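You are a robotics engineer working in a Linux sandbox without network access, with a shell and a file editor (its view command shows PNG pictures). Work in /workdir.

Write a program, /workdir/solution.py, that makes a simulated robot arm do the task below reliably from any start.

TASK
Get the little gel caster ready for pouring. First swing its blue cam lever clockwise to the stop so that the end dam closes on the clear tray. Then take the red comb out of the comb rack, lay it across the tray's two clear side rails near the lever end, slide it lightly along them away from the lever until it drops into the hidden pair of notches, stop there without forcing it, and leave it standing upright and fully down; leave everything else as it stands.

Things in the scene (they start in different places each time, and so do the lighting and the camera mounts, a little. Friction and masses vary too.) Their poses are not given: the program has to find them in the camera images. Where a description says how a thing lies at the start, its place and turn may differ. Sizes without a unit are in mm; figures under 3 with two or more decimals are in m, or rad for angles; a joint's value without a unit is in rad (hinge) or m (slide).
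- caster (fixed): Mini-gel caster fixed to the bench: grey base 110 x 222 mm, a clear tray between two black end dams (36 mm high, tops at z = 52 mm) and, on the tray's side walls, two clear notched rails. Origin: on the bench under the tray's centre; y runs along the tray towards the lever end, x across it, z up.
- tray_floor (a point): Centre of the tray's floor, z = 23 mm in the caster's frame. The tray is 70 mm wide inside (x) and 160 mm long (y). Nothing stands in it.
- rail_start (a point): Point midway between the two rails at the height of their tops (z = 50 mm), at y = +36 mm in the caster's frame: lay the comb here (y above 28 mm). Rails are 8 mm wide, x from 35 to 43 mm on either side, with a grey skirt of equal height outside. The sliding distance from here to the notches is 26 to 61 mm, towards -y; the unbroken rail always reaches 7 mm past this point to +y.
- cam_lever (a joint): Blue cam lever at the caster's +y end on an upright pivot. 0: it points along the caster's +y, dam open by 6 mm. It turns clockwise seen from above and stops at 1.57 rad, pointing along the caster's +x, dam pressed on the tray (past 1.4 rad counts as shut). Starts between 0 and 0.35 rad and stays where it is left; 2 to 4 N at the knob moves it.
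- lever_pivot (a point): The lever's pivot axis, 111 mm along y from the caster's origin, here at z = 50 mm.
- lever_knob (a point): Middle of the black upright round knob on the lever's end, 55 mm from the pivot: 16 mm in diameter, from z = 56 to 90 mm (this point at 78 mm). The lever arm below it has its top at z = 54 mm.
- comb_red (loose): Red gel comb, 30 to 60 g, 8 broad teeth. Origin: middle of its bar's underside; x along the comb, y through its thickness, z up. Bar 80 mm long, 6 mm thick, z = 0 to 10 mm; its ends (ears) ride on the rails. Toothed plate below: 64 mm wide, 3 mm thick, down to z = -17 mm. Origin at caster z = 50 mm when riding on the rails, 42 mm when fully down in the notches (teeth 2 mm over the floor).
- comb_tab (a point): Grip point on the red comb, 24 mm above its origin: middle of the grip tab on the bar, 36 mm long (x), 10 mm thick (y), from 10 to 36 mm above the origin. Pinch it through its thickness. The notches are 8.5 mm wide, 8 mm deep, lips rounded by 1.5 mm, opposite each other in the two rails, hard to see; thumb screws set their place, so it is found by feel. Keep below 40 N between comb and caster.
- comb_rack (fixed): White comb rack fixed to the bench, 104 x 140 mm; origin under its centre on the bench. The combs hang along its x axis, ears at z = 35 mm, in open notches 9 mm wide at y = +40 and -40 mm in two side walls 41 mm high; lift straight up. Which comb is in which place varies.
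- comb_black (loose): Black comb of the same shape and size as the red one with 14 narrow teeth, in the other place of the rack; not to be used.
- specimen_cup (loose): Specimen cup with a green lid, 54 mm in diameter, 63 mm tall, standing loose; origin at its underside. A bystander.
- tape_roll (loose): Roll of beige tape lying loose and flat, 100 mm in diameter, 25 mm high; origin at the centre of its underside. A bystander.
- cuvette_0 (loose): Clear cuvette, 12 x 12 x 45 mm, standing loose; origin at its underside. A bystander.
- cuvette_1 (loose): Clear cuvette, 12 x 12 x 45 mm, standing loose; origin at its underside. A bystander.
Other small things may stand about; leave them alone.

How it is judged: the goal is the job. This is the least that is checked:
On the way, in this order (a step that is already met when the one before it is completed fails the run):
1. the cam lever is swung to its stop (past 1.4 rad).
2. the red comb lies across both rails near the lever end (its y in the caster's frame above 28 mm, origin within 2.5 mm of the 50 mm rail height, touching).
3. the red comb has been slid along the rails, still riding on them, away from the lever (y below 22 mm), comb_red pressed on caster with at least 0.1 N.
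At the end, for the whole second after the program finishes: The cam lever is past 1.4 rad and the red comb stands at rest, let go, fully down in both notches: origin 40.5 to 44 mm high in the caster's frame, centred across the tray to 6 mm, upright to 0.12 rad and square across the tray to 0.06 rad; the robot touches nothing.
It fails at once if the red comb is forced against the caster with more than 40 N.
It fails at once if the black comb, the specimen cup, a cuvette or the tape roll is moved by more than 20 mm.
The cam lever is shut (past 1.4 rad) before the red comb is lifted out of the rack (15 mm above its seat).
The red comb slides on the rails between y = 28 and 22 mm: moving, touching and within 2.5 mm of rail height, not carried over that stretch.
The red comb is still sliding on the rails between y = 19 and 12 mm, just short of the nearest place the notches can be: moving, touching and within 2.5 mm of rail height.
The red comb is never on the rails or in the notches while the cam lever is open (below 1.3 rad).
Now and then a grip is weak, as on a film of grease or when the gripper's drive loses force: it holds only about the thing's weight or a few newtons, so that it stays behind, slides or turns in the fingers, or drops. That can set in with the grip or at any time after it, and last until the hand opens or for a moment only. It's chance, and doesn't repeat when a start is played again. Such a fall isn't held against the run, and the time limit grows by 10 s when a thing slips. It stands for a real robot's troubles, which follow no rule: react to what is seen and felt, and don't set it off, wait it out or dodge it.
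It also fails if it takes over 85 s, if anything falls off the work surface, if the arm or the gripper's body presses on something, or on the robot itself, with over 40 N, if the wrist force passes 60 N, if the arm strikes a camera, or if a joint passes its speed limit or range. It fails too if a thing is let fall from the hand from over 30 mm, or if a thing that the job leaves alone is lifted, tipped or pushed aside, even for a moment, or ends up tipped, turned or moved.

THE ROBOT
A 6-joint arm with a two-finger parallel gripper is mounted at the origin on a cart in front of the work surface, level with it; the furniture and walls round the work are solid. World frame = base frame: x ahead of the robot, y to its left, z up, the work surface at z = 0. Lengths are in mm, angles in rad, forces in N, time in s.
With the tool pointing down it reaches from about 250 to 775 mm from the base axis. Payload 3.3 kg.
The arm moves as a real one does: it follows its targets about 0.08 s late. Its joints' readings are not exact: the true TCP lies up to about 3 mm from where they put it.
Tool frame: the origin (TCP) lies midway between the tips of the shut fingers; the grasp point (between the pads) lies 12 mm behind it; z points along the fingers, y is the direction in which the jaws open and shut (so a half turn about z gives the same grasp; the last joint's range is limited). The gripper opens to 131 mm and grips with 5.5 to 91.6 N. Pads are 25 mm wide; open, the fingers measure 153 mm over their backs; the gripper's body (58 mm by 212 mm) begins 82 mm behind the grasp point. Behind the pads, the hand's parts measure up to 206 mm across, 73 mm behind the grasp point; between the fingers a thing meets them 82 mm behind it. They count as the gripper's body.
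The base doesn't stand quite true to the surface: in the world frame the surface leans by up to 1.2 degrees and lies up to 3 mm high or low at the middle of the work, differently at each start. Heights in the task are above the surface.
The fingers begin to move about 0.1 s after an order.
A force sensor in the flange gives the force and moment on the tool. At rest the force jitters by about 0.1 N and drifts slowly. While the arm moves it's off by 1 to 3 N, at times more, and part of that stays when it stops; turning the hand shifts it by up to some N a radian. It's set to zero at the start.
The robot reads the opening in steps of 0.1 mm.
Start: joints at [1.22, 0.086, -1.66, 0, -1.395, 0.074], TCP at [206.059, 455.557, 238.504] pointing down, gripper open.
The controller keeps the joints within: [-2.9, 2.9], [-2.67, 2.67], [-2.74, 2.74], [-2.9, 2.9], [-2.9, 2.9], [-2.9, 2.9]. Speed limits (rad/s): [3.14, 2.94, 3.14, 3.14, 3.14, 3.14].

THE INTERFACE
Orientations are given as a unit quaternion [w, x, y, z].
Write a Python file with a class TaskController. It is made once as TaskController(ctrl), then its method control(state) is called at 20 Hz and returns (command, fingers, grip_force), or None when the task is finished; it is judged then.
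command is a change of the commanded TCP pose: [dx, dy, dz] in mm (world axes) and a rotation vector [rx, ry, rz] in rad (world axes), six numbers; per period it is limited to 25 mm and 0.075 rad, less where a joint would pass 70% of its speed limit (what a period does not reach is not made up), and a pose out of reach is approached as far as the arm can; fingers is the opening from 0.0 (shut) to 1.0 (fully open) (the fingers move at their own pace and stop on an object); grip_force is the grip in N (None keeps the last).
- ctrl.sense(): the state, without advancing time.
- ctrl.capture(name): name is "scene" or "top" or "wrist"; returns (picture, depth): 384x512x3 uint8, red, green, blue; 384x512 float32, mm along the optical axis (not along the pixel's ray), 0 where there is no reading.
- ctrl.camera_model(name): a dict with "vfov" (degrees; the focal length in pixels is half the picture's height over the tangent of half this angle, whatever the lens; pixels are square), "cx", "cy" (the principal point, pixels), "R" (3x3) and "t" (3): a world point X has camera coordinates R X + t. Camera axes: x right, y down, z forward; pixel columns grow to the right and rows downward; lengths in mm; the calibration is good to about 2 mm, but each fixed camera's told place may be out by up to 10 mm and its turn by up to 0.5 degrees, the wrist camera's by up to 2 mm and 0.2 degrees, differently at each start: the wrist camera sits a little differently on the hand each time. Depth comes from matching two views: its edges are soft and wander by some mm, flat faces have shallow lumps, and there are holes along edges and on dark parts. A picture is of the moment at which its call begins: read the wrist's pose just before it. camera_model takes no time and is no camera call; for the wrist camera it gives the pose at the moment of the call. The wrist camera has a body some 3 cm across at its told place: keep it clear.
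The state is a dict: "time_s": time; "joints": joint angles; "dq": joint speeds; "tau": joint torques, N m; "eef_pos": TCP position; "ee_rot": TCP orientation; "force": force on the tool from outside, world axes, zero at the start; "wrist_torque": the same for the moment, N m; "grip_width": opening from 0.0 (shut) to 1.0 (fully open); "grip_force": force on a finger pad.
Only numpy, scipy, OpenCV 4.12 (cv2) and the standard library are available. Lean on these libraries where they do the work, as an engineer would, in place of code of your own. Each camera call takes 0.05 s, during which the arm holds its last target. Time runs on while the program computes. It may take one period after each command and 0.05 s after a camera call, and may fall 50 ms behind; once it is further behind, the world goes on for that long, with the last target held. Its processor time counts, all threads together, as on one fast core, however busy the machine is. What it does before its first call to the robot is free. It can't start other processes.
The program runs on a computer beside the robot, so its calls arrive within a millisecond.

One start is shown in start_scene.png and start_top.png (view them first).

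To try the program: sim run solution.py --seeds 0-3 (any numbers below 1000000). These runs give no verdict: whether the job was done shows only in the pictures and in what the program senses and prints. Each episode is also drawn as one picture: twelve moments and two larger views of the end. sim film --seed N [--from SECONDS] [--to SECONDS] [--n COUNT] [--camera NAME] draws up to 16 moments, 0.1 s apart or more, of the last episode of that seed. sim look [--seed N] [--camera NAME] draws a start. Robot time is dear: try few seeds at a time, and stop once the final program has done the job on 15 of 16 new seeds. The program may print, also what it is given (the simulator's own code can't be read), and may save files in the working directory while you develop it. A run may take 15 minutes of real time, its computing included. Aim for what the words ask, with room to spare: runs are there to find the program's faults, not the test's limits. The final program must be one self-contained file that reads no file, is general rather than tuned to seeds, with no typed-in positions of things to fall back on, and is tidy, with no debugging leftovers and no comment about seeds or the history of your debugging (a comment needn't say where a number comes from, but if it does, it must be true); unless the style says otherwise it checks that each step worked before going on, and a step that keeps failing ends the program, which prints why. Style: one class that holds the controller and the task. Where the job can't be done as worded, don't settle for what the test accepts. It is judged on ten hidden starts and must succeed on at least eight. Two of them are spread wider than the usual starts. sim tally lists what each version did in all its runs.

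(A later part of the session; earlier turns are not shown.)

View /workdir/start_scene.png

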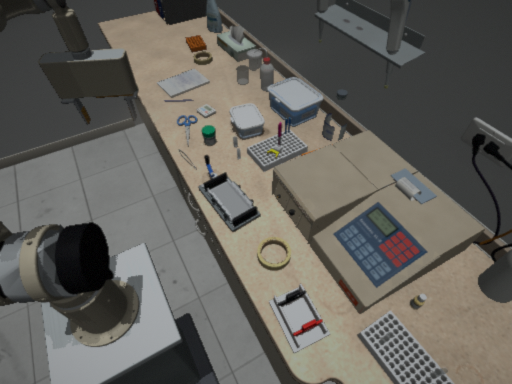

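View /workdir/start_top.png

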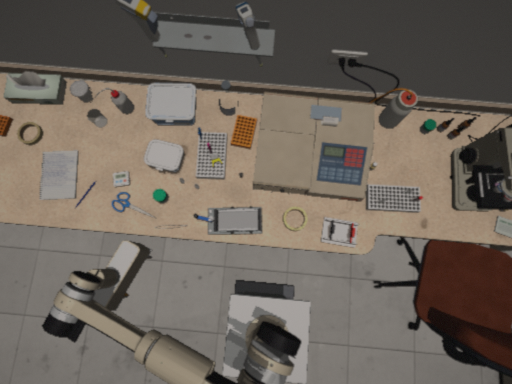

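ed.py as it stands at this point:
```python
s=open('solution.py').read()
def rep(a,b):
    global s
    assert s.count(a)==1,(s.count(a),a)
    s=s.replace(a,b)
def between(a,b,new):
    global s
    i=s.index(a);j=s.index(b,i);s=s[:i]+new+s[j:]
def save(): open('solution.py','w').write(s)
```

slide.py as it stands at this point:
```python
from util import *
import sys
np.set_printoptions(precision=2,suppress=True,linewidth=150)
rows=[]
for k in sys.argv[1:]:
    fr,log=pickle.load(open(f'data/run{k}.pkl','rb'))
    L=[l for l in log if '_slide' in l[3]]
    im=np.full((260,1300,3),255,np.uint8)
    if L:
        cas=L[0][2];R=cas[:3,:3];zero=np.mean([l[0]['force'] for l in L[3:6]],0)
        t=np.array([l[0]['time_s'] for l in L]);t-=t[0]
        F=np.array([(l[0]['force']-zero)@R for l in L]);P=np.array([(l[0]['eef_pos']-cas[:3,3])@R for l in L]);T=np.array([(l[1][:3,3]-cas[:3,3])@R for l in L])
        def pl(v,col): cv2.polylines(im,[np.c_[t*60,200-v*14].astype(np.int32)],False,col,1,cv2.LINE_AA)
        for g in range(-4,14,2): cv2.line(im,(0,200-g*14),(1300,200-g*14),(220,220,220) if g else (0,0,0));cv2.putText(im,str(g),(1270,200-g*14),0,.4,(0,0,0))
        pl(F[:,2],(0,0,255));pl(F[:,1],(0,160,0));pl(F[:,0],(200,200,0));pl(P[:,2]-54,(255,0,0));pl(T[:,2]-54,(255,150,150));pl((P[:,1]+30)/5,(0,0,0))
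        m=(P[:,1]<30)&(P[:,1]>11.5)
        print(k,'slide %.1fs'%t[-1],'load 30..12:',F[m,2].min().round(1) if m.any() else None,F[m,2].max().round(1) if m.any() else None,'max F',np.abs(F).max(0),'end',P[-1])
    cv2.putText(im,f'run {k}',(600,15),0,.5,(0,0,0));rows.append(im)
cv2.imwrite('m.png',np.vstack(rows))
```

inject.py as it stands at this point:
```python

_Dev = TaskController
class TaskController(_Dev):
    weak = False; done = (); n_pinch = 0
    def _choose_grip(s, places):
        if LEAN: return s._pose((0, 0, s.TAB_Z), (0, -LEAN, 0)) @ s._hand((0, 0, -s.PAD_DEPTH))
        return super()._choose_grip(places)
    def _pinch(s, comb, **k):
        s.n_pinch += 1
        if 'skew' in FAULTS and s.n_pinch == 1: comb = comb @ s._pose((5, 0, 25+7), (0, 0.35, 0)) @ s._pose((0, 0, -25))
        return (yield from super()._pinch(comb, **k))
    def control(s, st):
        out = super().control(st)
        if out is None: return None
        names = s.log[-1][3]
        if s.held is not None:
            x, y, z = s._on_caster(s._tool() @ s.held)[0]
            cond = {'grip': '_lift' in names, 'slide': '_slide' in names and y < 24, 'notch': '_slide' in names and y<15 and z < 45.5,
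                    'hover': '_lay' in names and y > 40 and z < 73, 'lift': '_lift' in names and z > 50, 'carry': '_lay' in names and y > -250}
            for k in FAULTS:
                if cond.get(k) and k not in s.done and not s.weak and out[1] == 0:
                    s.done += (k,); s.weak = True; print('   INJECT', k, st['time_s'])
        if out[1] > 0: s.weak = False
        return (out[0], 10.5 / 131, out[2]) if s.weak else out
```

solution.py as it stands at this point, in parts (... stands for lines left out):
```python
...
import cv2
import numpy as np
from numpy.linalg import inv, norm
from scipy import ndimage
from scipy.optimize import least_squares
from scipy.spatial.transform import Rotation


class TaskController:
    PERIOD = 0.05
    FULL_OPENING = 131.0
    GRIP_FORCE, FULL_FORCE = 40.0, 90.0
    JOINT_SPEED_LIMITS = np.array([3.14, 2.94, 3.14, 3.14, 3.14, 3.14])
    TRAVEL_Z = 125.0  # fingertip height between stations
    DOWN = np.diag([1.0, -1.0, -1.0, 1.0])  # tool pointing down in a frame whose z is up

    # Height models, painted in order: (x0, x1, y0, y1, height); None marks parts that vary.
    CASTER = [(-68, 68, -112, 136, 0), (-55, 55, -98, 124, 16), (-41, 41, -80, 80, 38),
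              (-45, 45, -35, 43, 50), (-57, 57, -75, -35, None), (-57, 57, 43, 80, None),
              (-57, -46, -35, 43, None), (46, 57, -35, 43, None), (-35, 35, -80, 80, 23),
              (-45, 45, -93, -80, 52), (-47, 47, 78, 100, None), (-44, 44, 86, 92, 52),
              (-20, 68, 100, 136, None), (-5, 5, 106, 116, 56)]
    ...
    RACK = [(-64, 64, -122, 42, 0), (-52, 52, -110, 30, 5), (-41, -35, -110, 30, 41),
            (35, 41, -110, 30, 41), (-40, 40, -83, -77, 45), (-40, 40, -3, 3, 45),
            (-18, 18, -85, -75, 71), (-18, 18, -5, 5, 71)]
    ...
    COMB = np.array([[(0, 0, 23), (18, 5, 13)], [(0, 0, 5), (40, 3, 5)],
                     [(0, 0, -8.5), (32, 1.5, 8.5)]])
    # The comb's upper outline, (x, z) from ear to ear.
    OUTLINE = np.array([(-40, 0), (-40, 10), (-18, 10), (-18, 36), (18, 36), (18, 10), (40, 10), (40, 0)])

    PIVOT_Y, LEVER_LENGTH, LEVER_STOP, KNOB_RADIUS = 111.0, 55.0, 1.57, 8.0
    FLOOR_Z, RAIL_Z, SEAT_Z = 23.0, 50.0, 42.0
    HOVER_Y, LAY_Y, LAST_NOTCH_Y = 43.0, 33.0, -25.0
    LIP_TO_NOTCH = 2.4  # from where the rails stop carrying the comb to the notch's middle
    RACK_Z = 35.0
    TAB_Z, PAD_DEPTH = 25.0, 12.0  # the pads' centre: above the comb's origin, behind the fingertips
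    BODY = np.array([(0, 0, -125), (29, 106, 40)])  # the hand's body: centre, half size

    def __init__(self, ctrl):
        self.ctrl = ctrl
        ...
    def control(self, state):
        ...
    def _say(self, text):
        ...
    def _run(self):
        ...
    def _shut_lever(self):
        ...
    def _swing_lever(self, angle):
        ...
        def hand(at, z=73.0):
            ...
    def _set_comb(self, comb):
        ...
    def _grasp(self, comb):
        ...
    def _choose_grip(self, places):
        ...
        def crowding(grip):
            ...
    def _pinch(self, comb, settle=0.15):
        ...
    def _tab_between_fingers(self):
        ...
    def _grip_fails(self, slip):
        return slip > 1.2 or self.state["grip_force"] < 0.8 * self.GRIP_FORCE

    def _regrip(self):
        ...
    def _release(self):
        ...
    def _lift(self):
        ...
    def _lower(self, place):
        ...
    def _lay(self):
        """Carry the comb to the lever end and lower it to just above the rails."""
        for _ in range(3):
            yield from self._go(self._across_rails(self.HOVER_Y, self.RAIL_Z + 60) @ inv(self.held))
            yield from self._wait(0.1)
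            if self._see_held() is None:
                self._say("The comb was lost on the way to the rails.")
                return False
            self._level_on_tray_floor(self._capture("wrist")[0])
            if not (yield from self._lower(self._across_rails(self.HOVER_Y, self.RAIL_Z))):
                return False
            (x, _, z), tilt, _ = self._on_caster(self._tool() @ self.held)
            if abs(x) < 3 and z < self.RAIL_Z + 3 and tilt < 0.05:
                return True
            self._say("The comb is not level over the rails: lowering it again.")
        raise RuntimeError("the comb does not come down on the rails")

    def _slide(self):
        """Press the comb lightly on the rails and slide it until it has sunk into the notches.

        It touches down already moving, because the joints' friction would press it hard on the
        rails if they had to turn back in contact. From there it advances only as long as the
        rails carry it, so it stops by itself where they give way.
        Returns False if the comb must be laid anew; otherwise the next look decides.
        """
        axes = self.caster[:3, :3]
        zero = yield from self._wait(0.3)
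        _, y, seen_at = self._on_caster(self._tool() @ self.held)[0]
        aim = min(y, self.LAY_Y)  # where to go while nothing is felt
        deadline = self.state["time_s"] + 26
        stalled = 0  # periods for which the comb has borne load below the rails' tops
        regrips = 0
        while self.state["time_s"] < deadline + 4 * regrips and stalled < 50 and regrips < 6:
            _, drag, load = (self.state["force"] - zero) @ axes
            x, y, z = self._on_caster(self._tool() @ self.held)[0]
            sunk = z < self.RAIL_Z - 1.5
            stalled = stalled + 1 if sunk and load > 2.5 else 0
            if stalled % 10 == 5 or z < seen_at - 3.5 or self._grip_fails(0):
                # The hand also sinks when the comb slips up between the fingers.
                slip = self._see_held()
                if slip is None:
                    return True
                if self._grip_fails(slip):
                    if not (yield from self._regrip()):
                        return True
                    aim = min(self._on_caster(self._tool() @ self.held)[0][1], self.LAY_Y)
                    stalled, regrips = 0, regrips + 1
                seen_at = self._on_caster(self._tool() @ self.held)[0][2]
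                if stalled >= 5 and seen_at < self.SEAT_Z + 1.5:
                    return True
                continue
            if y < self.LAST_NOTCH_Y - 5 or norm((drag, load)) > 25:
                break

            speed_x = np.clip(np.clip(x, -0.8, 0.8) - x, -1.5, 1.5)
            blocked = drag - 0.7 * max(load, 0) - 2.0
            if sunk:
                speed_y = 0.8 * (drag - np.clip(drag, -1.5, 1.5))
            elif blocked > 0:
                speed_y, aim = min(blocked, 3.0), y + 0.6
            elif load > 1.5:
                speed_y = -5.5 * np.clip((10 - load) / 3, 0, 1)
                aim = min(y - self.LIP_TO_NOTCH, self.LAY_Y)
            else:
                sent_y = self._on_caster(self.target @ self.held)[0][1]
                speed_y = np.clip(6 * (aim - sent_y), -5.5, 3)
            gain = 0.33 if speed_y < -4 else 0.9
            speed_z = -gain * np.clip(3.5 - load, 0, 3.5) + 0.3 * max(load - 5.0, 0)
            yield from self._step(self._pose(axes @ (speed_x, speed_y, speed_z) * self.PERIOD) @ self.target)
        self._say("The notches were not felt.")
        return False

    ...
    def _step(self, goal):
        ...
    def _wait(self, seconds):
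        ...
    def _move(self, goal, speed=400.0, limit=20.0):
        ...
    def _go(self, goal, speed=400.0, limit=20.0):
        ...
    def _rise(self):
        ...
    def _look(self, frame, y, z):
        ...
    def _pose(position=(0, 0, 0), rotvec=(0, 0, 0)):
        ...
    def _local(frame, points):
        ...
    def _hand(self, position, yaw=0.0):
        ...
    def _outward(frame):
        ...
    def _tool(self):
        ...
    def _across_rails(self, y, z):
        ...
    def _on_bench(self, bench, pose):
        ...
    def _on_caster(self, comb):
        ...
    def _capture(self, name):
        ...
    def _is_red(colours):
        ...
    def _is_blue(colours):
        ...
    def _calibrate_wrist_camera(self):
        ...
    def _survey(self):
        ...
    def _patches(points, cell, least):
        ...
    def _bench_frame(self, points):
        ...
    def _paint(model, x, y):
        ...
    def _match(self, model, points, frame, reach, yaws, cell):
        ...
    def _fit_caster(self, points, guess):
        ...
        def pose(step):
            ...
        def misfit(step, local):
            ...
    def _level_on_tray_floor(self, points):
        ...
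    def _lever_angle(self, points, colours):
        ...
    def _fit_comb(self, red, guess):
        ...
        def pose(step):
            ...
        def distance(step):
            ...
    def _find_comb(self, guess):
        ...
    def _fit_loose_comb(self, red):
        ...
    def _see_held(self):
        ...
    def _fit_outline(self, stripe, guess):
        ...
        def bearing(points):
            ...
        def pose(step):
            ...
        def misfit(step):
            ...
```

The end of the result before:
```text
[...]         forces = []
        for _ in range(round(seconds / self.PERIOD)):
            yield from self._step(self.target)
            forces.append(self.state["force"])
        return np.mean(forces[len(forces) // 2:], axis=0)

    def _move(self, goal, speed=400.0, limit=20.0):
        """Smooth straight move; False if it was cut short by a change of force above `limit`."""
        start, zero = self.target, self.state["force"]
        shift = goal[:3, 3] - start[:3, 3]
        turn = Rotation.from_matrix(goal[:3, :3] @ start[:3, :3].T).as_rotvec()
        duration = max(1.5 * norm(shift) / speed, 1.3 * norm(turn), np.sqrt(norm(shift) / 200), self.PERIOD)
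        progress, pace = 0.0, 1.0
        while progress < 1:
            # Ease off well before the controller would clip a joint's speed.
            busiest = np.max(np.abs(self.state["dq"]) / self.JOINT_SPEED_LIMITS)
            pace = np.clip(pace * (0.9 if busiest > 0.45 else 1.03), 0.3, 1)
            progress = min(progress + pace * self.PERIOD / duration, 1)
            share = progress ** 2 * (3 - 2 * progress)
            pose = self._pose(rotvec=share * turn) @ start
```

```bash
cd /workdir; python3 - <<'E'
from ed import *
rep("    HOVER_Y, LAY_Y, LAST_NOTCH_Y = 43.0, 33.0, -25.0\n","    HOVER_Y, LAY_Y = 41.0, 33.0  # the comb comes down on the rails between these\n    LAST_NOTCH_Y = -25.0\n")
rep("(1.2, 18)","(1.0, 18)");rep("gain = 0.33","gain = 0.36");rep("slip > 1.2","slip > 1.5")
rep("            gain = 0.36 if","            # Sink slowly while gliding and faster at a halt; ease off only above 5 N.\n            gain = 0.36 if")
rep("            blocked = drag - 0.7 * max(load, 0) - 2.0\n","            blocked = drag - 0.7 * max(load, 0) - 2.0  # more drag than friction can explain\n")
save()
E
sim run solution.py --seeds 100-103
```

```text
seed 100: ran (34.9 s, 0.65 s of it while the program computed)
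  peaks (forces smoothed over 0.04 s; joint_speed as a share of its limit): {'wrist_N': 14.87, 'joint_speed': 0.34}
  printed:
    [ 10.1 s] Lever shut at 1.57 rad.
    [ 33.5 s] Done: comb at x 0.2, y -2.2, z 41.8, tilt 0.005, skew 0.003.
seed 101: ran (43.22 s, 0.67 s of it while the program computed)
  peaks (forces smoothed over 0.04 s; joint_speed as a share of its limit): {'wrist_N': 10.64, 'joint_speed': 0.34}
  printed:
    [ 11.2 s] Lever shut at 1.58 rad.
    [ 17.2 s] The grip is failing: taking a new one.
    [ 19.3 s] The grip is failing: taking a new one.
    [ 41.9 s] Done: comb at x -0.4, y 8.3, z 41.9, tilt 0.009, skew 0.004.
seed 102: ran (36.54 s, 0.69 s of it while the program computed)
  peaks (forces smoothed over 0.04 s; joint_speed as a share of its limit): {'wrist_N': 10.9, 'joint_speed': 0.34}
  printed:
    [ 10.8 s] Lever shut at 1.57 rad.
    [ 35.2 s] Done: comb at x 0.2, y -7.7, z 41.8, tilt 0.008, skew 0.005.
seed 103: ran (36.55 s, 0.7 s of it while the program computed)
  peaks (forces smoothed over 0.04 s; joint_speed as a share of its limit): {'wrist_N': 12.52, 'joint_speed': 0.34}
  printed:
    [  9.9 s] Lever shut at 1.60 rad.
    [ 35.2 s] Done: comb at x 0.3, y -20.3, z 41.8, tilt 0.004, skew 0.001.
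seed 100 drawn, picture: /workdir/pics/film_25_100.png
seed 101 drawn, picture: /workdir/pics/film_25_101.png
seed 102 drawn, picture: /workdir/pics/film_25_102.png
seed 103 drawn, picture: /workdir/pics/film_25_103.png
4 run
```

View /workdir/pics/film_25_101.png

```bash
cd /workdir; sim run solution.py --seeds 104-109
```

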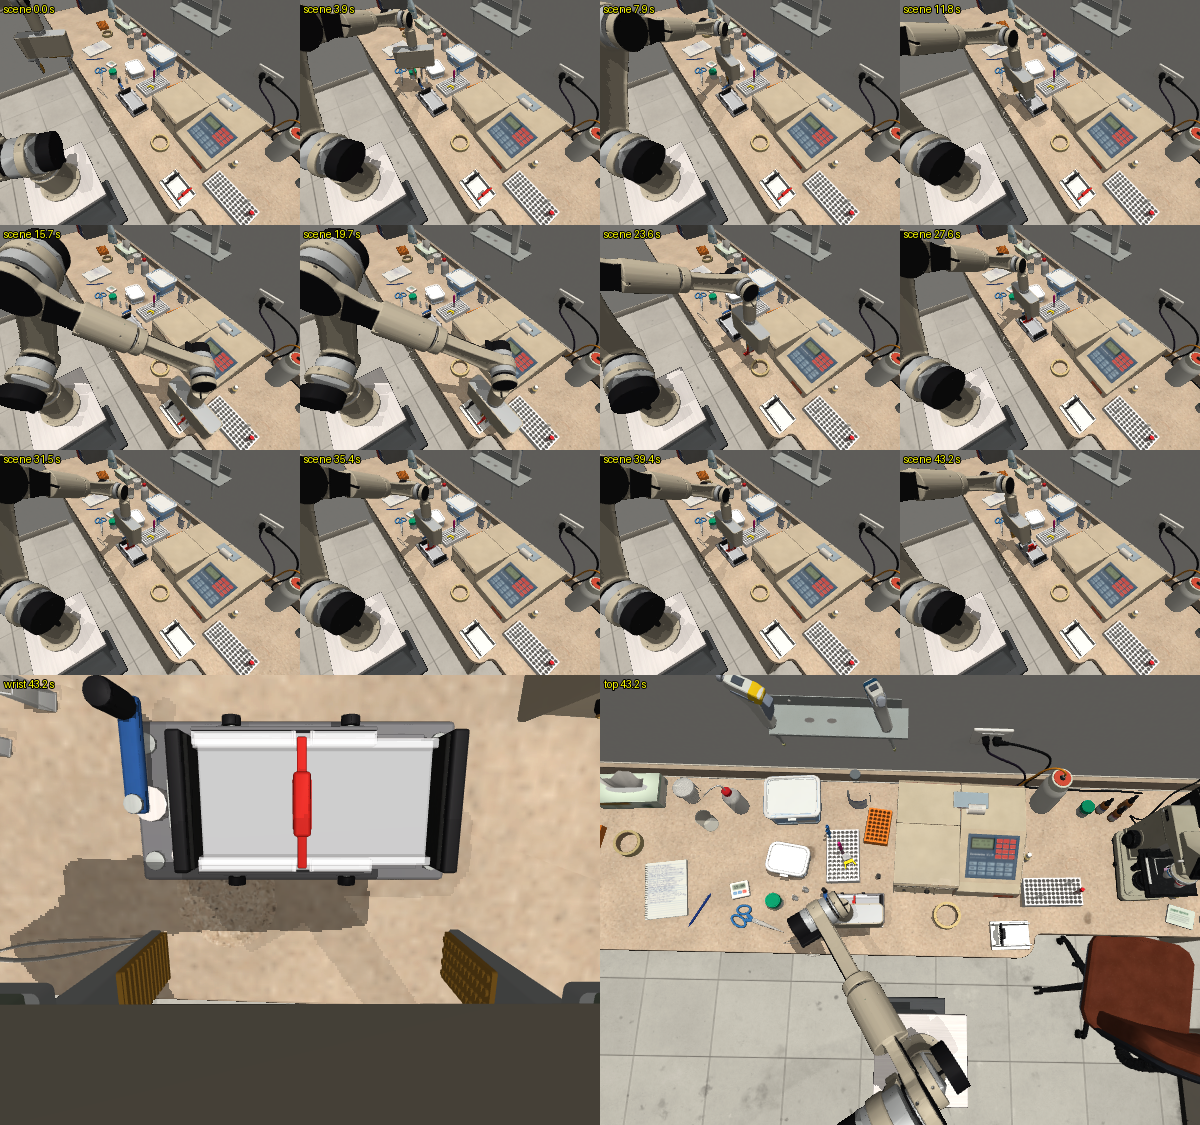

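```text
seed 104: ran (34.26 s, 0.51 s of it while the program computed)
  peaks (forces smoothed over 0.04 s; joint_speed as a share of its limit): {'wrist_N': 10.69, 'joint_speed': 0.46}
  printed:
    [ 11.0 s] Lever shut at 1.58 rad.
    [ 32.9 s] Done: comb at x 0.6, y 2.5, z 41.8, tilt 0.006, skew 0.001.
seed 105: ran (43.61 s, 0.51 s of it while the program computed)
  peaks (forces smoothed over 0.04 s; joint_speed as a share of its limit): {'wrist_N': 13.22, 'joint_speed': 0.35}
  printed:
    [ 10.2 s] Lever shut at 1.55 rad.
    [ 42.3 s] Done: comb at x 0.5, y -15.7, z 42.2, tilt 0.001, skew 0.003.
seed 106: ran (38.25 s, 0.5 s of it while the program computed)
  peaks (forces smoothed over 0.04 s; joint_speed as a share of its limit): {'wrist_N': 11.37, 'joint_speed': 0.33}
  printed:
    [  9.8 s] Lever shut at 1.60 rad.
    [ 36.9 s] Done: comb at x 0.9, y -19.1, z 41.9, tilt 0.023, skew 0.002.
seed 107: ran (39.59 s, 0.44 s of it while the program computed)
  peaks (forces smoothed over 0.04 s; joint_speed as a share of its limit): {'wrist_N': 14.02, 'joint_speed': 0.33}
  printed:
    [ 10.3 s] Lever shut at 1.56 rad.
    [ 38.2 s] Done: comb at x 1.1, y -20.1, z 42.0, tilt 0.003, skew 0.008.
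seed 108: ran (46.5 s, 0.65 s of it while the program computed)
  peaks (forces smoothed over 0.04 s; joint_speed as a share of its limit): {'wrist_N': 14.5, 'joint_speed': 0.37}
  printed:
    [ 10.8 s] Lever shut at 1.57 rad.
    [ 16.1 s] The grip is failing: taking a new one.
    [ 18.2 s] The grip is failing: taking a new one.
    [ 20.4 s] The grip is failing: taking a new one.
    [ 45.1 s] Done: comb at x 0.2, y -20.6, z 42.0, tilt 0.001, skew 0.002.
seed 109: ran (77.73 s, 0.53 s of it while the program computed)
  peaks (forces smoothed over 0.04 s; joint_speed as a share of its limit): {'wrist_N': 12.05, 'joint_speed': 0.35}
  printed:
    [ 10.6 s] Lever shut at 1.59 rad.
    [ 21.5 s] The grip is failing: taking a new one.
    [ 51.5 s] The notches were not felt.
    [ 76.4 s] Done: comb at x 0.7, y -17.4, z 41.8, tilt 0.004, skew 0.007.
seed 104 drawn, picture: /workdir/pics/film_31_104.png
seed 105 drawn, picture: /workdir/pics/film_31_105.png
seed 106 drawn, picture: /workdir/pics/film_31_106.png
seed 107 drawn, picture: /workdir/pics/film_31_107.png
seed 108 drawn, picture: /workdir/pics/film_31_108.png
seed 109 drawn, picture: /workdir/pics/film_31_109.png
6 run
```

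```bash
cd /workdir; sim film --seed 109 --from 19 --to 54 --n 16 --camera wrist; cat solution.py devtail.py > dev.py; sim run dev.py --seeds 105,109; python3 slide.py 19 20; ls -t pics | head -4
```

View /workdir/m.png

```text
picture: /workdir/pics/part_0_109.png
seed 105: ran (44.99 s, 0.49 s of it while the program computed)
  peaks (forces smoothed over 0.04 s; joint_speed as a share of its limit): {'wrist_N': 13.84, 'joint_speed': 0.35}
  printed:
    [ 10.2 s] Lever shut at 1.56 rad.
       held 14.8 1.84 [-1.236 -0.098 11.984] -0.009 w 9.8 gf 40
    [ 43.6 s] Done: comb at x 0.5, y -15.6, z 42.3, tilt 0.012, skew 0.004.
    saved run 20
seed 109: ran (38.53 s, 0.43 s of it while the program computed)
  peaks (forces smoothed over 0.04 s; joint_speed as a share of its limit): {'wrist_N': 10.36, 'joint_speed': 0.35}
  printed:
    [ 10.6 s] Lever shut at 1.59 rad.
       held 15.5 0.98 [-0.961 -0.257 12.893] -0.002 w 9.8 gf 40
       held 19.1 0.73 [-1.438 -0.279 12.763] -0.013 w 9.8 gf 40
       held 19.8 0.75 [-1.074 -0.252 12.995] -0.002 w 9.8 gf 40
    [ 37.2 s] Done: comb at x 0.5, y -16.7, z 41.8, tilt 0.005, skew 0.003.
    saved run 19
seed 105 drawn, picture: /workdir/pics/film_33_105.png
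seed 109 drawn, picture: /workdir/pics/film_33_109.png
2 run
19 slide 13.9s load 30..12: -0.7 7.2 max F [1.52 2.4  7.42] end [  1.24 -16.17  54.87]
20 slide 21.4s load 30..12: -0.5 10.3 max F [ 1.93  2.79 10.68] end [  1.24 -15.86  55.09]
film_33_109.png
film_33_105.png
part_0_109.png
film_31_109.png
```

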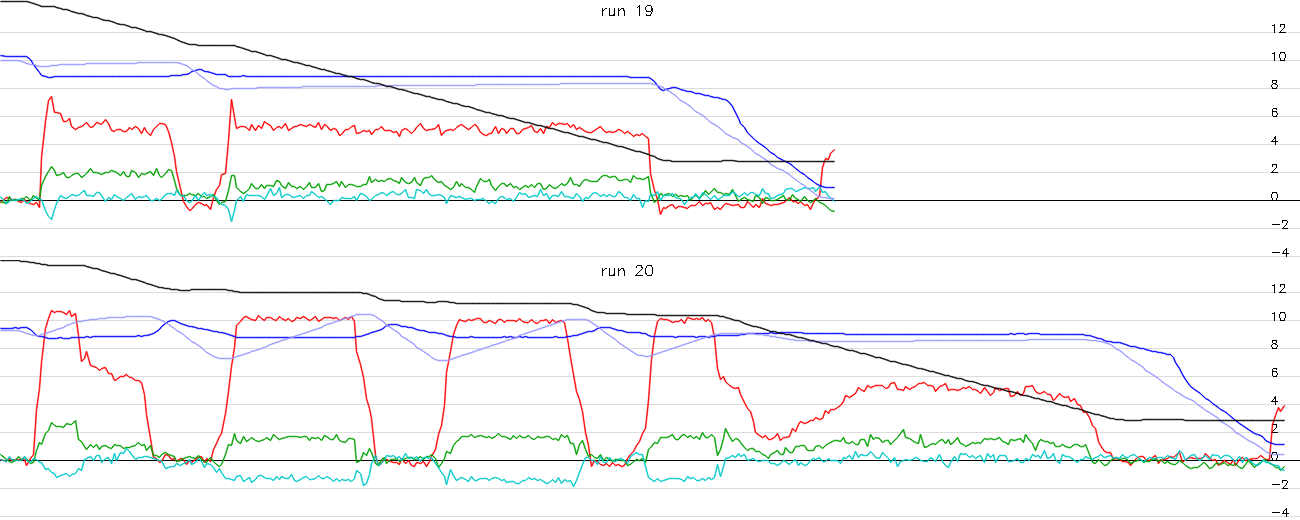

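```bash
cd /workdir; python3 - <<'E'
from ed import *
rep("    HOVER_Y, LAY_Y = 41.0, 33.0  # the comb comes down on the rails between these\n","    HOVER_Y, LAY_Y = 48.0, 33.0  # the comb glides down onto the rails between these\n    RAIL_START_Y = 36.0\n")
rep("(1.0, 18)","(2.3, 18)");rep("(7.0, 50)","(8.0, 50)")
rep('''            if abs(x) < 3 and z < self.RAIL_Z + 3 and tilt < 0.05:
                return True
''','''            if abs(x) < 3 and z < self.RAIL_Z + 4 and tilt < 0.05:
                if self._grip_fails(0):  # it must stand on the rails for a new grip
                    stand = self._across_rails(self.RAIL_START_Y, self.RAIL_Z + 1)
                    yield from self._move(stand @ inv(self.held), speed=40, limit=7)
                return True
''')
rep("        zero = yield from self._wait(0.3)\n        _, y, seen_at","        zero = yield from self._wait(0.35)\n        self.target = self._tool()\n        _, y, seen_at")
between("            speed_x = np.clip(np.clip(x","            yield from self._step(self._pose(axes",'''            _, sent_y, sent_z = self._on_caster(self.target @ self.held)[0]
            speed_x = np.clip(np.clip(x, -0.8, 0.8) - x, -1.5, 1.5)
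            blocked = drag - 0.7 * max(load, 0) - 2.0  # more drag than friction can explain
            if sunk:
                speed_y = 0.8 * (drag - np.clip(drag, -1.5, 1.5))
            elif blocked > 0:
                speed_y, aim = min(blocked, 3.0), y + 0.6
            elif load > 1.5:
                speed_y, aim = -self.SLIDE_SPEED, min(y - self.LIP_TO_NOTCH, self.LAY_Y)
            else:
                speed_y = np.clip(6 * (aim - sent_y), -self.SLIDE_SPEED, 3)
            # Under a light load the arm creeps to its target, so a target above the rails would
            # lift the comb off them: in that case keep a little more load on it.
            least, most = (7.0, 8.0) if sent_z > z - 0.15 else (3.5, 5.5)
            gain = 0.36 if speed_y < -4 else 0.9  # sink slowly while gliding, faster at a halt
            speed_z = -gain * np.clip(least - load, 0, 3.5) + 0.3 * max(load - most, 0)
''')
rep("    TRAVEL_Z =","    SLIDE_SPEED = 5.5\n    TRAVEL_Z =")
save()
E
mk(){ (cat solution.py devtail.py; echo "LEAN=$2; FAULTS=$3"; cat inject.py) > $1; }
sed -i "s/'hover': '_lay' in names and y > 40 and z < 73/'hover': '_lay' in names and y > 40 and z < 55/" inject.py
mk injA.py 0 "('slide',)"; mk injB.py 0 "('hover',)"; cat solution.py devtail.py > dev.py
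sim run dev.py --seeds 105,109; sim run injA.py --seeds 105; sim run injB.py --seeds 109;  python3 slide.py 21 22 23 24
```

View /workdir/m.png

```text
seed 105: ran (38.48 s, 0.57 s of it while the program computed)
  peaks (forces smoothed over 0.04 s; joint_speed as a share of its limit): {'wrist_N': 14.29, 'joint_speed': 0.35}
  printed:
    [ 10.3 s] Lever shut at 1.55 rad.
       held 14.9 1.98 [-1.345 -0.137 12.032] -0.012 w 9.8 gf 40
    [ 37.1 s] Done: comb at x 0.7, y -16.5, z 42.2, tilt 0.001, skew 0.001.
    saved run 22
seed 109: ran (39.23 s, 0.38 s of it while the program computed)
  peaks (forces smoothed over 0.04 s; joint_speed as a share of its limit): {'wrist_N': 9.44, 'joint_speed': 0.35}
  printed:
    [ 10.4 s] Lever shut at 1.59 rad.
       held 15.3 1.21 [-1.167 -0.243 12.834] -0.004 w 9.8 gf 40
       held 34.5 0.69 [-1.349 -0.264 12.768] -0.007 w 9.8 gf 40
    [ 37.9 s] Done: comb at x 0.8, y -17.5, z 41.9, tilt 0.002, skew 0.003.
    saved run 21
seed 105 drawn, picture: /workdir/pics/film_35_105.png
seed 109 drawn, picture: /workdir/pics/film_35_109.png
2 run
seed 105: ran (45.58 s, 0.47 s of it while the program computed)
  peaks (forces smoothed over 0.04 s; joint_speed as a share of its limit): {'wrist_N': 18.74, 'joint_speed': 0.35}
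  printed:
    [ 10.1 s] Lever shut at 1.56 rad.
       held 14.7 2.02 [-1.336 -0.115 12.082] -0.015 w 9.9 gf 26
    [ 15.5 s] The grip is failing: taking a new one.
       held 16.1 3.32 [-0.745 -0.518 15.203] -0.0 w 22.0 gf 0
       held 17.2 0.8 [-0.018 -0.12  13.636] -0.004 w 9.8 gf 40
       INJECT slide 27.525
       held 27.7 0.71 [-0.442 -0.498 13.18 ] -0.016 w 10.3 gf 0
    [ 27.7 s] The grip is failing: taking a new one.
       held 28.2 0.74 [-0.122 -0.632 12.798] -0.009 w 22.0 gf 0
    [ 29.4 s] The grip is failing: taking a new one.
    [ 44.2 s] Done: comb at x 0.5, y -16.5, z 42.2, tilt 0.004, skew 0.005.
    saved run 23
seed 105 drawn, picture: /workdir/pics/film_36_105.png
1 run
seed 109: ran (40.07 s, 0.52 s of it while the program computed)
  peaks (forces smoothed over 0.04 s; joint_speed as a share of its limit): {'wrist_N': 9.96, 'joint_speed': 0.35}
  printed:
    [ 10.7 s] Lever shut at 1.59 rad.
       held 15.6 0.94 [-0.904 -0.276 12.889] -0.004 w 9.8 gf 40
       INJECT hover 20.9167
       held 21.2 2.71 [-0.859 -0.264 15.48 ] -0.007 w 10.4 gf 0
       held 22.1 1.46 [-0.58  -0.613 16.735] -0.011 w 10.4 gf 0
    [ 22.1 s] The grip is failing: taking a new one.
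       held 23.8 0.87 [-0.743 -0.284 13.436] -0.0 w 9.8 gf 40
    [ 38.7 s] Done: comb at x 0.6, y -17.4, z 41.9, tilt 0.002, skew 0.000.
    saved run 24
seed 109 drawn, picture: /workdir/pics/film_37_109.png
1 run
21 slide 14.8s load 30..12: 5.1 6.1 max F [0.64 1.93 6.13] end [  1.08 -16.97  54.76]
22 slide 14.7s load 30..12: 4.9 5.8 max F [0.83 2.22 6.05] end [  1.45 -16.47  55.13]
23 slide 19.5s load 30..12: -0.7 18.3 max F [ 2.46  4.33 18.32] end [  0.37 -16.29  56.21]
24 slide 14.9s load 30..12: 7.5 9.1 max F [ 1.2   2.94 10.49] end [  1.2  -16.8   55.43]
```

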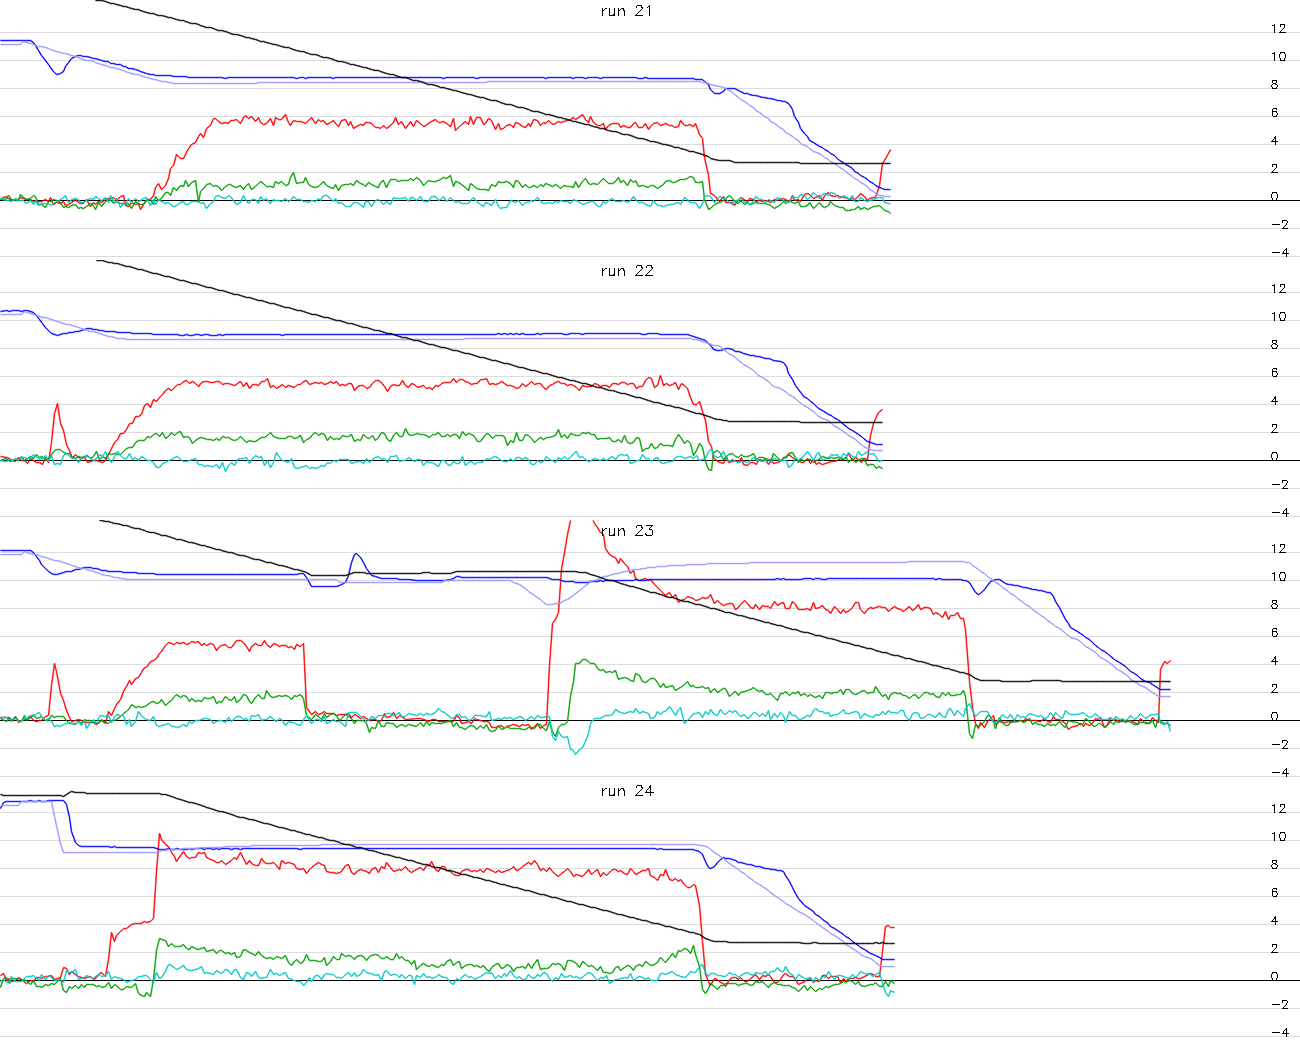

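```bash
cd /workdir; sed -i 's/HOVER_Y, LAY_Y = 48.0, 33.0/HOVER_Y, LAY_Y = 46.0, 33.0/' solution.py; python3 -m pyflakes solution.py 2>/dev/null; awk 'length>115' solution.py; md5sum solution.py; sim run solution.py --seeds 200-203; sim run solution.py --seeds 204-207
```

```text
5d759f9069d493fe59bbb0645288d92c  solution.py
seed 200: ran (35.9 s, 0.65 s of it while the program computed)
  peaks (forces smoothed over 0.04 s; joint_speed as a share of its limit): {'wrist_N': 12.3, 'joint_speed': 0.39}
  printed:
    [ 10.3 s] Lever shut at 1.56 rad.
    [ 34.5 s] Done: comb at x 0.6, y -4.5, z 41.9, tilt 0.001, skew 0.003.
seed 201: ran (45.05 s, 0.5 s of it while the program computed)
  peaks (forces smoothed over 0.04 s; joint_speed as a share of its limit): {'wrist_N': 13.18, 'joint_speed': 0.37}
  printed:
    [  9.9 s] Lever shut at 1.58 rad.
    [ 17.8 s] The grip is failing: taking a new one.
    [ 19.9 s] The grip is failing: taking a new one.
    [ 22.1 s] The grip is failing: taking a new one.
    [ 43.7 s] Done: comb at x 0.9, y -5.9, z 41.9, tilt 0.007, skew 0.002.
seed 202: ran (36.25 s, 0.6 s of it while the program computed)
  peaks (forces smoothed over 0.04 s; joint_speed as a share of its limit): {'wrist_N': 12.19, 'joint_speed': 0.32}
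  printed:
    [ 10.6 s] Lever shut at 1.58 rad.
    [ 34.9 s] Done: comb at x 0.3, y -8.7, z 41.9, tilt 0.003, skew 0.003.
seed 203: ran (34.0 s, 0.55 s of it while the program computed)
  peaks (forces smoothed over 0.04 s; joint_speed as a share of its limit): {'wrist_N': 11.4, 'joint_speed': 0.34}
  printed:
    [ 10.5 s] Lever shut at 1.58 rad.
    [ 32.6 s] Done: comb at x 0.1, y 6.4, z 41.8, tilt 0.006, skew 0.002.
seed 200 drawn, picture: /workdir/pics/film_41_200.png
seed 201 drawn, picture: /workdir/pics/film_41_201.png
seed 202 drawn, picture: /workdir/pics/film_41_202.png
seed 203 drawn, picture: /workdir/pics/film_41_203.png
4 run
seed 204: ran (38.56 s, 0.66 s of it while the program computed)
  peaks (forces smoothed over 0.04 s; joint_speed as a share of its limit): {'wrist_N': 11.99, 'joint_speed': 0.38}
  printed:
    [ 10.8 s] Lever shut at 1.59 rad.
    [ 37.2 s] Done: comb at x 0.3, y -16.6, z 41.9, tilt 0.003, skew 0.005.
seed 205: ran (39.39 s, 0.69 s of it while the program computed)
  peaks (forces smoothed over 0.04 s; joint_speed as a share of its limit): {'wrist_N': 13.69, 'joint_speed': 0.35}
  printed:
    [ 10.5 s] Lever shut at 1.57 rad.
    [ 38.0 s] Done: comb at x 0.3, y -19.3, z 41.9, tilt 0.011, skew 0.003.
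seed 206: ran (45.19 s, 0.64 s of it while the program computed)
  peaks (forces smoothed over 0.04 s; joint_speed as a share of its limit): {'wrist_N': 11.9, 'joint_speed': 0.33}
  printed:
    [ 10.0 s] Lever shut at 1.59 rad.
    [ 17.7 s] The grip is failing: taking a new one.
    [ 19.8 s] The grip is failing: taking a new one.
    [ 43.8 s] Done: comb at x 0.8, y -20.1, z 41.9, tilt 0.014, skew 0.008.
seed 207: ran (35.15 s, 0.55 s of it while the program computed)
  peaks (forces smoothed over 0.04 s; joint_speed as a share of its limit): {'wrist_N': 14.43, 'joint_speed': 0.32}
  printed:
    [ 10.1 s] Lever shut at 1.57 rad.
    [ 33.8 s] Done: comb at x 0.4, y -6.6, z 42.0, tilt 0.003, skew 0.003.
seed 204 drawn, picture: /workdir/pics/film_45_204.png
seed 205 drawn, picture: /workdir/pics/film_45_205.png
seed 206 drawn, picture: /workdir/pics/film_45_206.png
seed 207 drawn, picture: /workdir/pics/film_45_207.png
4 run
```

```bash
cd /workdir; sim run solution.py --seeds 208-211; sim run solution.py --seeds 212-215
```

```text
seed 208: ran (34.38 s, 0.57 s of it while the program computed)
  peaks (forces smoothed over 0.04 s; joint_speed as a share of its limit): {'wrist_N': 10.62, 'joint_speed': 0.32}
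  printed:
    [ 10.4 s] Lever shut at 1.60 rad.
    [ 33.0 s] Done: comb at x 0.8, y 3.2, z 41.9, tilt 0.005, skew 0.000.
seed 209: ran (35.43 s, 0.53 s of it while the program computed)
  peaks (forces smoothed over 0.04 s; joint_speed as a share of its limit): {'wrist_N': 14.79, 'joint_speed': 0.39}
  printed:
    [ 10.8 s] Lever shut at 1.57 rad.
    [ 34.1 s] Done: comb at x -0.0, y 1.5, z 41.8, tilt 0.018, skew 0.008.
seed 210: ran (35.16 s, 0.51 s of it while the program computed)
  peaks (forces smoothed over 0.04 s; joint_speed as a share of its limit): {'wrist_N': 13.26, 'joint_speed': 0.32}
  printed:
    [ 10.8 s] Lever shut at 1.57 rad.
    [ 33.8 s] Done: comb at x 0.3, y -4.4, z 42.0, tilt 0.014, skew 0.007.
seed 211: ran (32.07 s, 0.53 s of it while the program computed)
  peaks (forces smoothed over 0.04 s; joint_speed as a share of its limit): {'wrist_N': 13.88, 'joint_speed': 0.32}
  printed:
    [ 10.3 s] Lever shut at 1.57 rad.
    [ 30.7 s] Done: comb at x 0.5, y 10.8, z 42.0, tilt 0.010, skew 0.001.
seed 208 drawn, picture: /workdir/pics/film_49_208.png
seed 209 drawn, picture: /workdir/pics/film_49_209.png
seed 210 drawn, picture: /workdir/pics/film_49_210.png
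seed 211 drawn, picture: /workdir/pics/film_49_211.png
4 run
seed 212: ran (38.36 s, 0.56 s of it while the program computed)
  peaks (forces smoothed over 0.04 s; joint_speed as a share of its limit): {'wrist_N': 13.98, 'joint_speed': 0.35}
  printed:
    [ 10.4 s] Lever shut at 1.58 rad.
    [ 37.0 s] Done: comb at x 0.4, y -19.0, z 41.9, tilt 0.003, skew 0.002.
seed 213: ran (34.95 s, 0.55 s of it while the program computed)
  peaks (forces smoothed over 0.04 s; joint_speed as a share of its limit): {'wrist_N': 9.84, 'joint_speed': 0.33}
  printed:
    [ 10.8 s] Lever shut at 1.57 rad.
    [ 33.6 s] Done: comb at x 0.3, y 6.1, z 41.8, tilt 0.008, skew 0.000.
seed 214: ran (33.91 s, 0.61 s of it while the program computed)
  peaks (forces smoothed over 0.04 s; joint_speed as a share of its limit): {'wrist_N': 10.39, 'joint_speed': 0.36}
  printed:
    [ 10.1 s] Lever shut at 1.55 rad.
    [ 32.6 s] Done: comb at x 0.2, y 5.2, z 42.0, tilt 0.004, skew 0.001.
seed 215: ran (38.68 s, 0.53 s of it while the program computed)
  peaks (forces smoothed over 0.04 s; joint_speed as a share of its limit): {'wrist_N': 14.57, 'joint_speed': 0.32}
  printed:
    [ 10.3 s] Lever shut at 1.58 rad.
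    [ 37.3 s] Done: comb at x 0.0, y -20.5, z 41.9, tilt 0.008, skew 0.005.
seed 212 drawn, picture: /workdir/pics/film_53_212.png
seed 213 drawn, picture: /workdir/pics/film_53_213.png
seed 214 drawn, picture: /workdir/pics/film_53_214.png
seed 215 drawn, picture: /workdir/pics/film_53_215.png
4 run
```

```bash
cd /workdir; python3 -c "
import cv2,glob,numpy as np
im=[cv2.imread(glob.glob(f'pics/film_*_{s}.png')[0]) for s in range(200,216)]
w=[i[675:915,60:500] for i in im]
cv2.imwrite('m.png',np.vstack([np.hstack(w[i:i+4]) for i in range(0,16,4)]))
w=[cv2.resize(i[820:990,720:1100],None,fx=1.2,fy=1.2) for i in im]
cv2.imwrite('m0.png',np.vstack([np.hstack(w[i:i+4]) for i in range(0,16,4)]))"; sim tally | tail -25; md5sum solution.py; grep -n -i "seed\|debug\|open(" solution.py
```

View /workdir/m.png

View /workdir/m0.png

```text
versions 1-6: 12 runs
version 7, injB.py: 1 runs, on seeds 10; peak wrist force 12 N, highest fall 8 mm, largest shift of a thing to be left alone 0 mm
version 8, injC.py: 1 runs, on seeds 11; peak wrist force 11 N, highest fall 22 mm, largest shift of a thing to be left alone 0 mm
version 9, injA.py: 1 runs, on seeds 12; peak wrist force 54 N, highest fall 1 mm, largest shift of a thing to be left alone 0 mm
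version 10, injB.py: 1 runs, on seeds 13; peak wrist force 17 N, highest fall 11 mm, largest shift of a thing to be left alone 0 mm
version 11, dev.py: 4 runs, on seeds 14-17; peak wrist force 14 N, highest fall 0 mm, largest shift of a thing to be left alone 0 mm
version 12, injA.py: 1 runs, on seeds 12; peak wrist force 11 N, highest fall 0 mm, largest shift of a thing to be left alone 0 mm
version 13, solution.py: 10 runs, on seeds 100-109; peak wrist force 15 N, highest fall 0 mm, largest shift of a thing to be left alone 0 mm
version 14, dev.py: 2 runs, on seeds 105,109; peak wrist force 14 N, highest fall 0 mm, largest shift of a thing to be left alone 0 mm
version 15, dev.py: 2 runs, on seeds 105,109; peak wrist force 14 N, highest fall 0 mm, largest shift of a thing to be left alone 0 mm
version 16, injA.py: 1 runs, on seeds 105; peak wrist force 19 N, highest fall 0 mm, largest shift of a thing to be left alone 0 mm
version 17, injB.py: 1 runs, on seeds 109; peak wrist force 10 N, highest fall 0 mm, largest shift of a thing to be left alone 0 mm
version 18, solution.py as it stands: 16 runs, on seeds 200-215; peak wrist force 15 N, highest fall 0 mm, largest shift of a thing to be left alone 0 mm
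5d759f9069d493fe59bbb0645288d92c  solution.py
```

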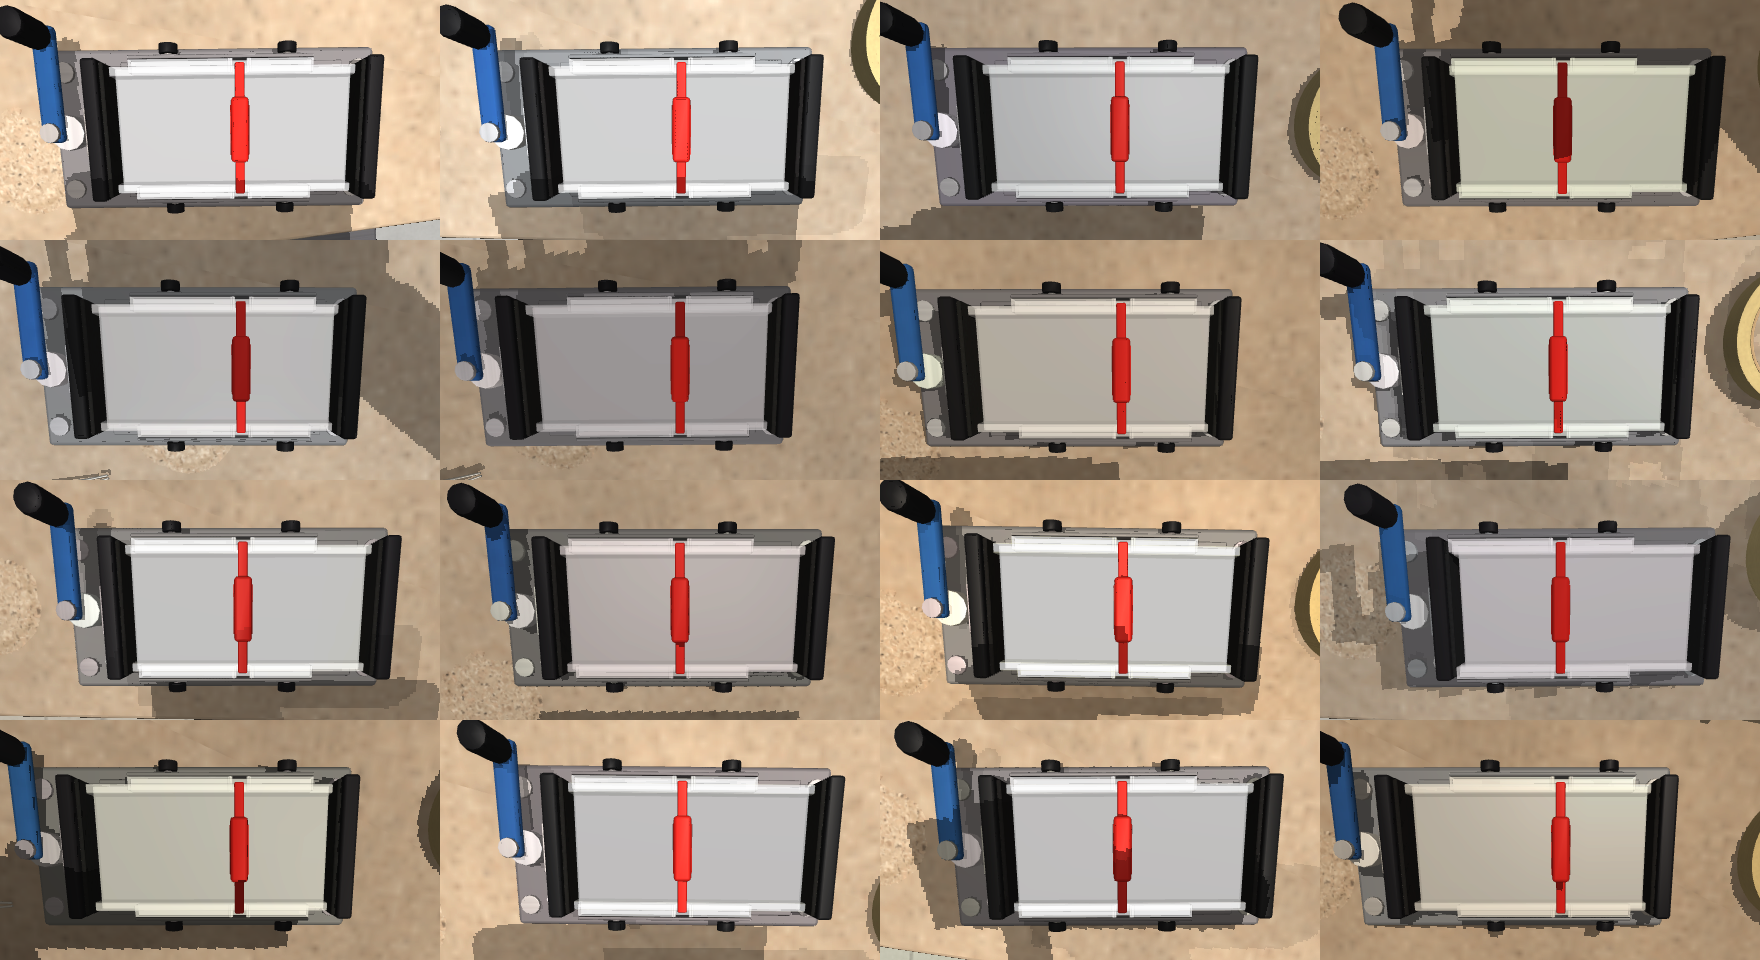

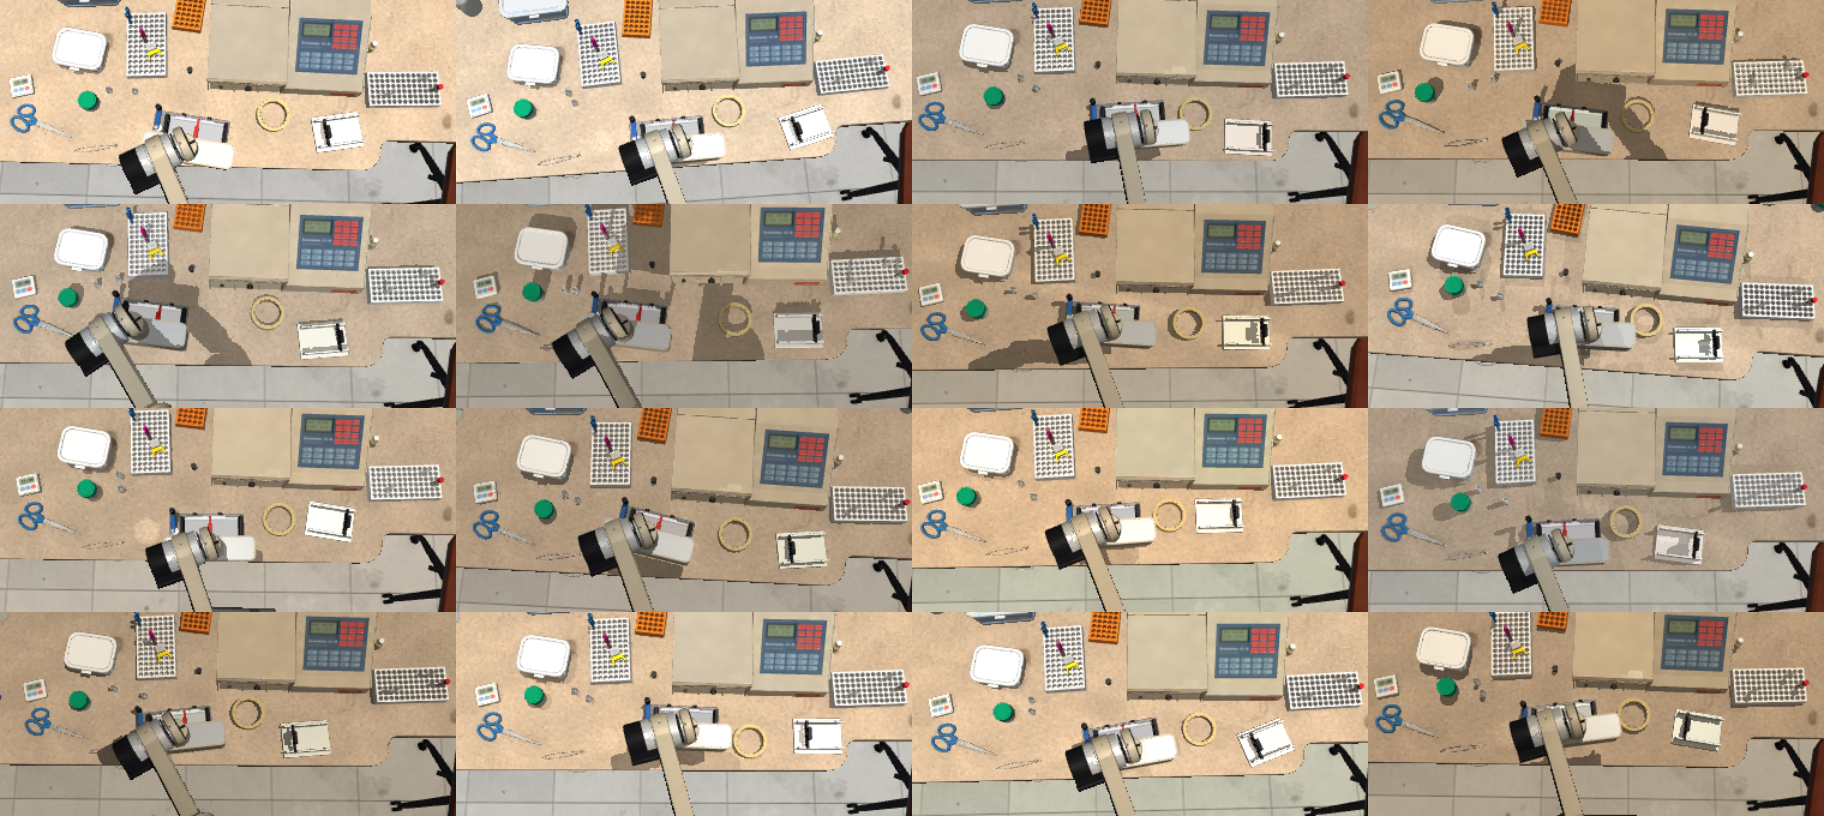

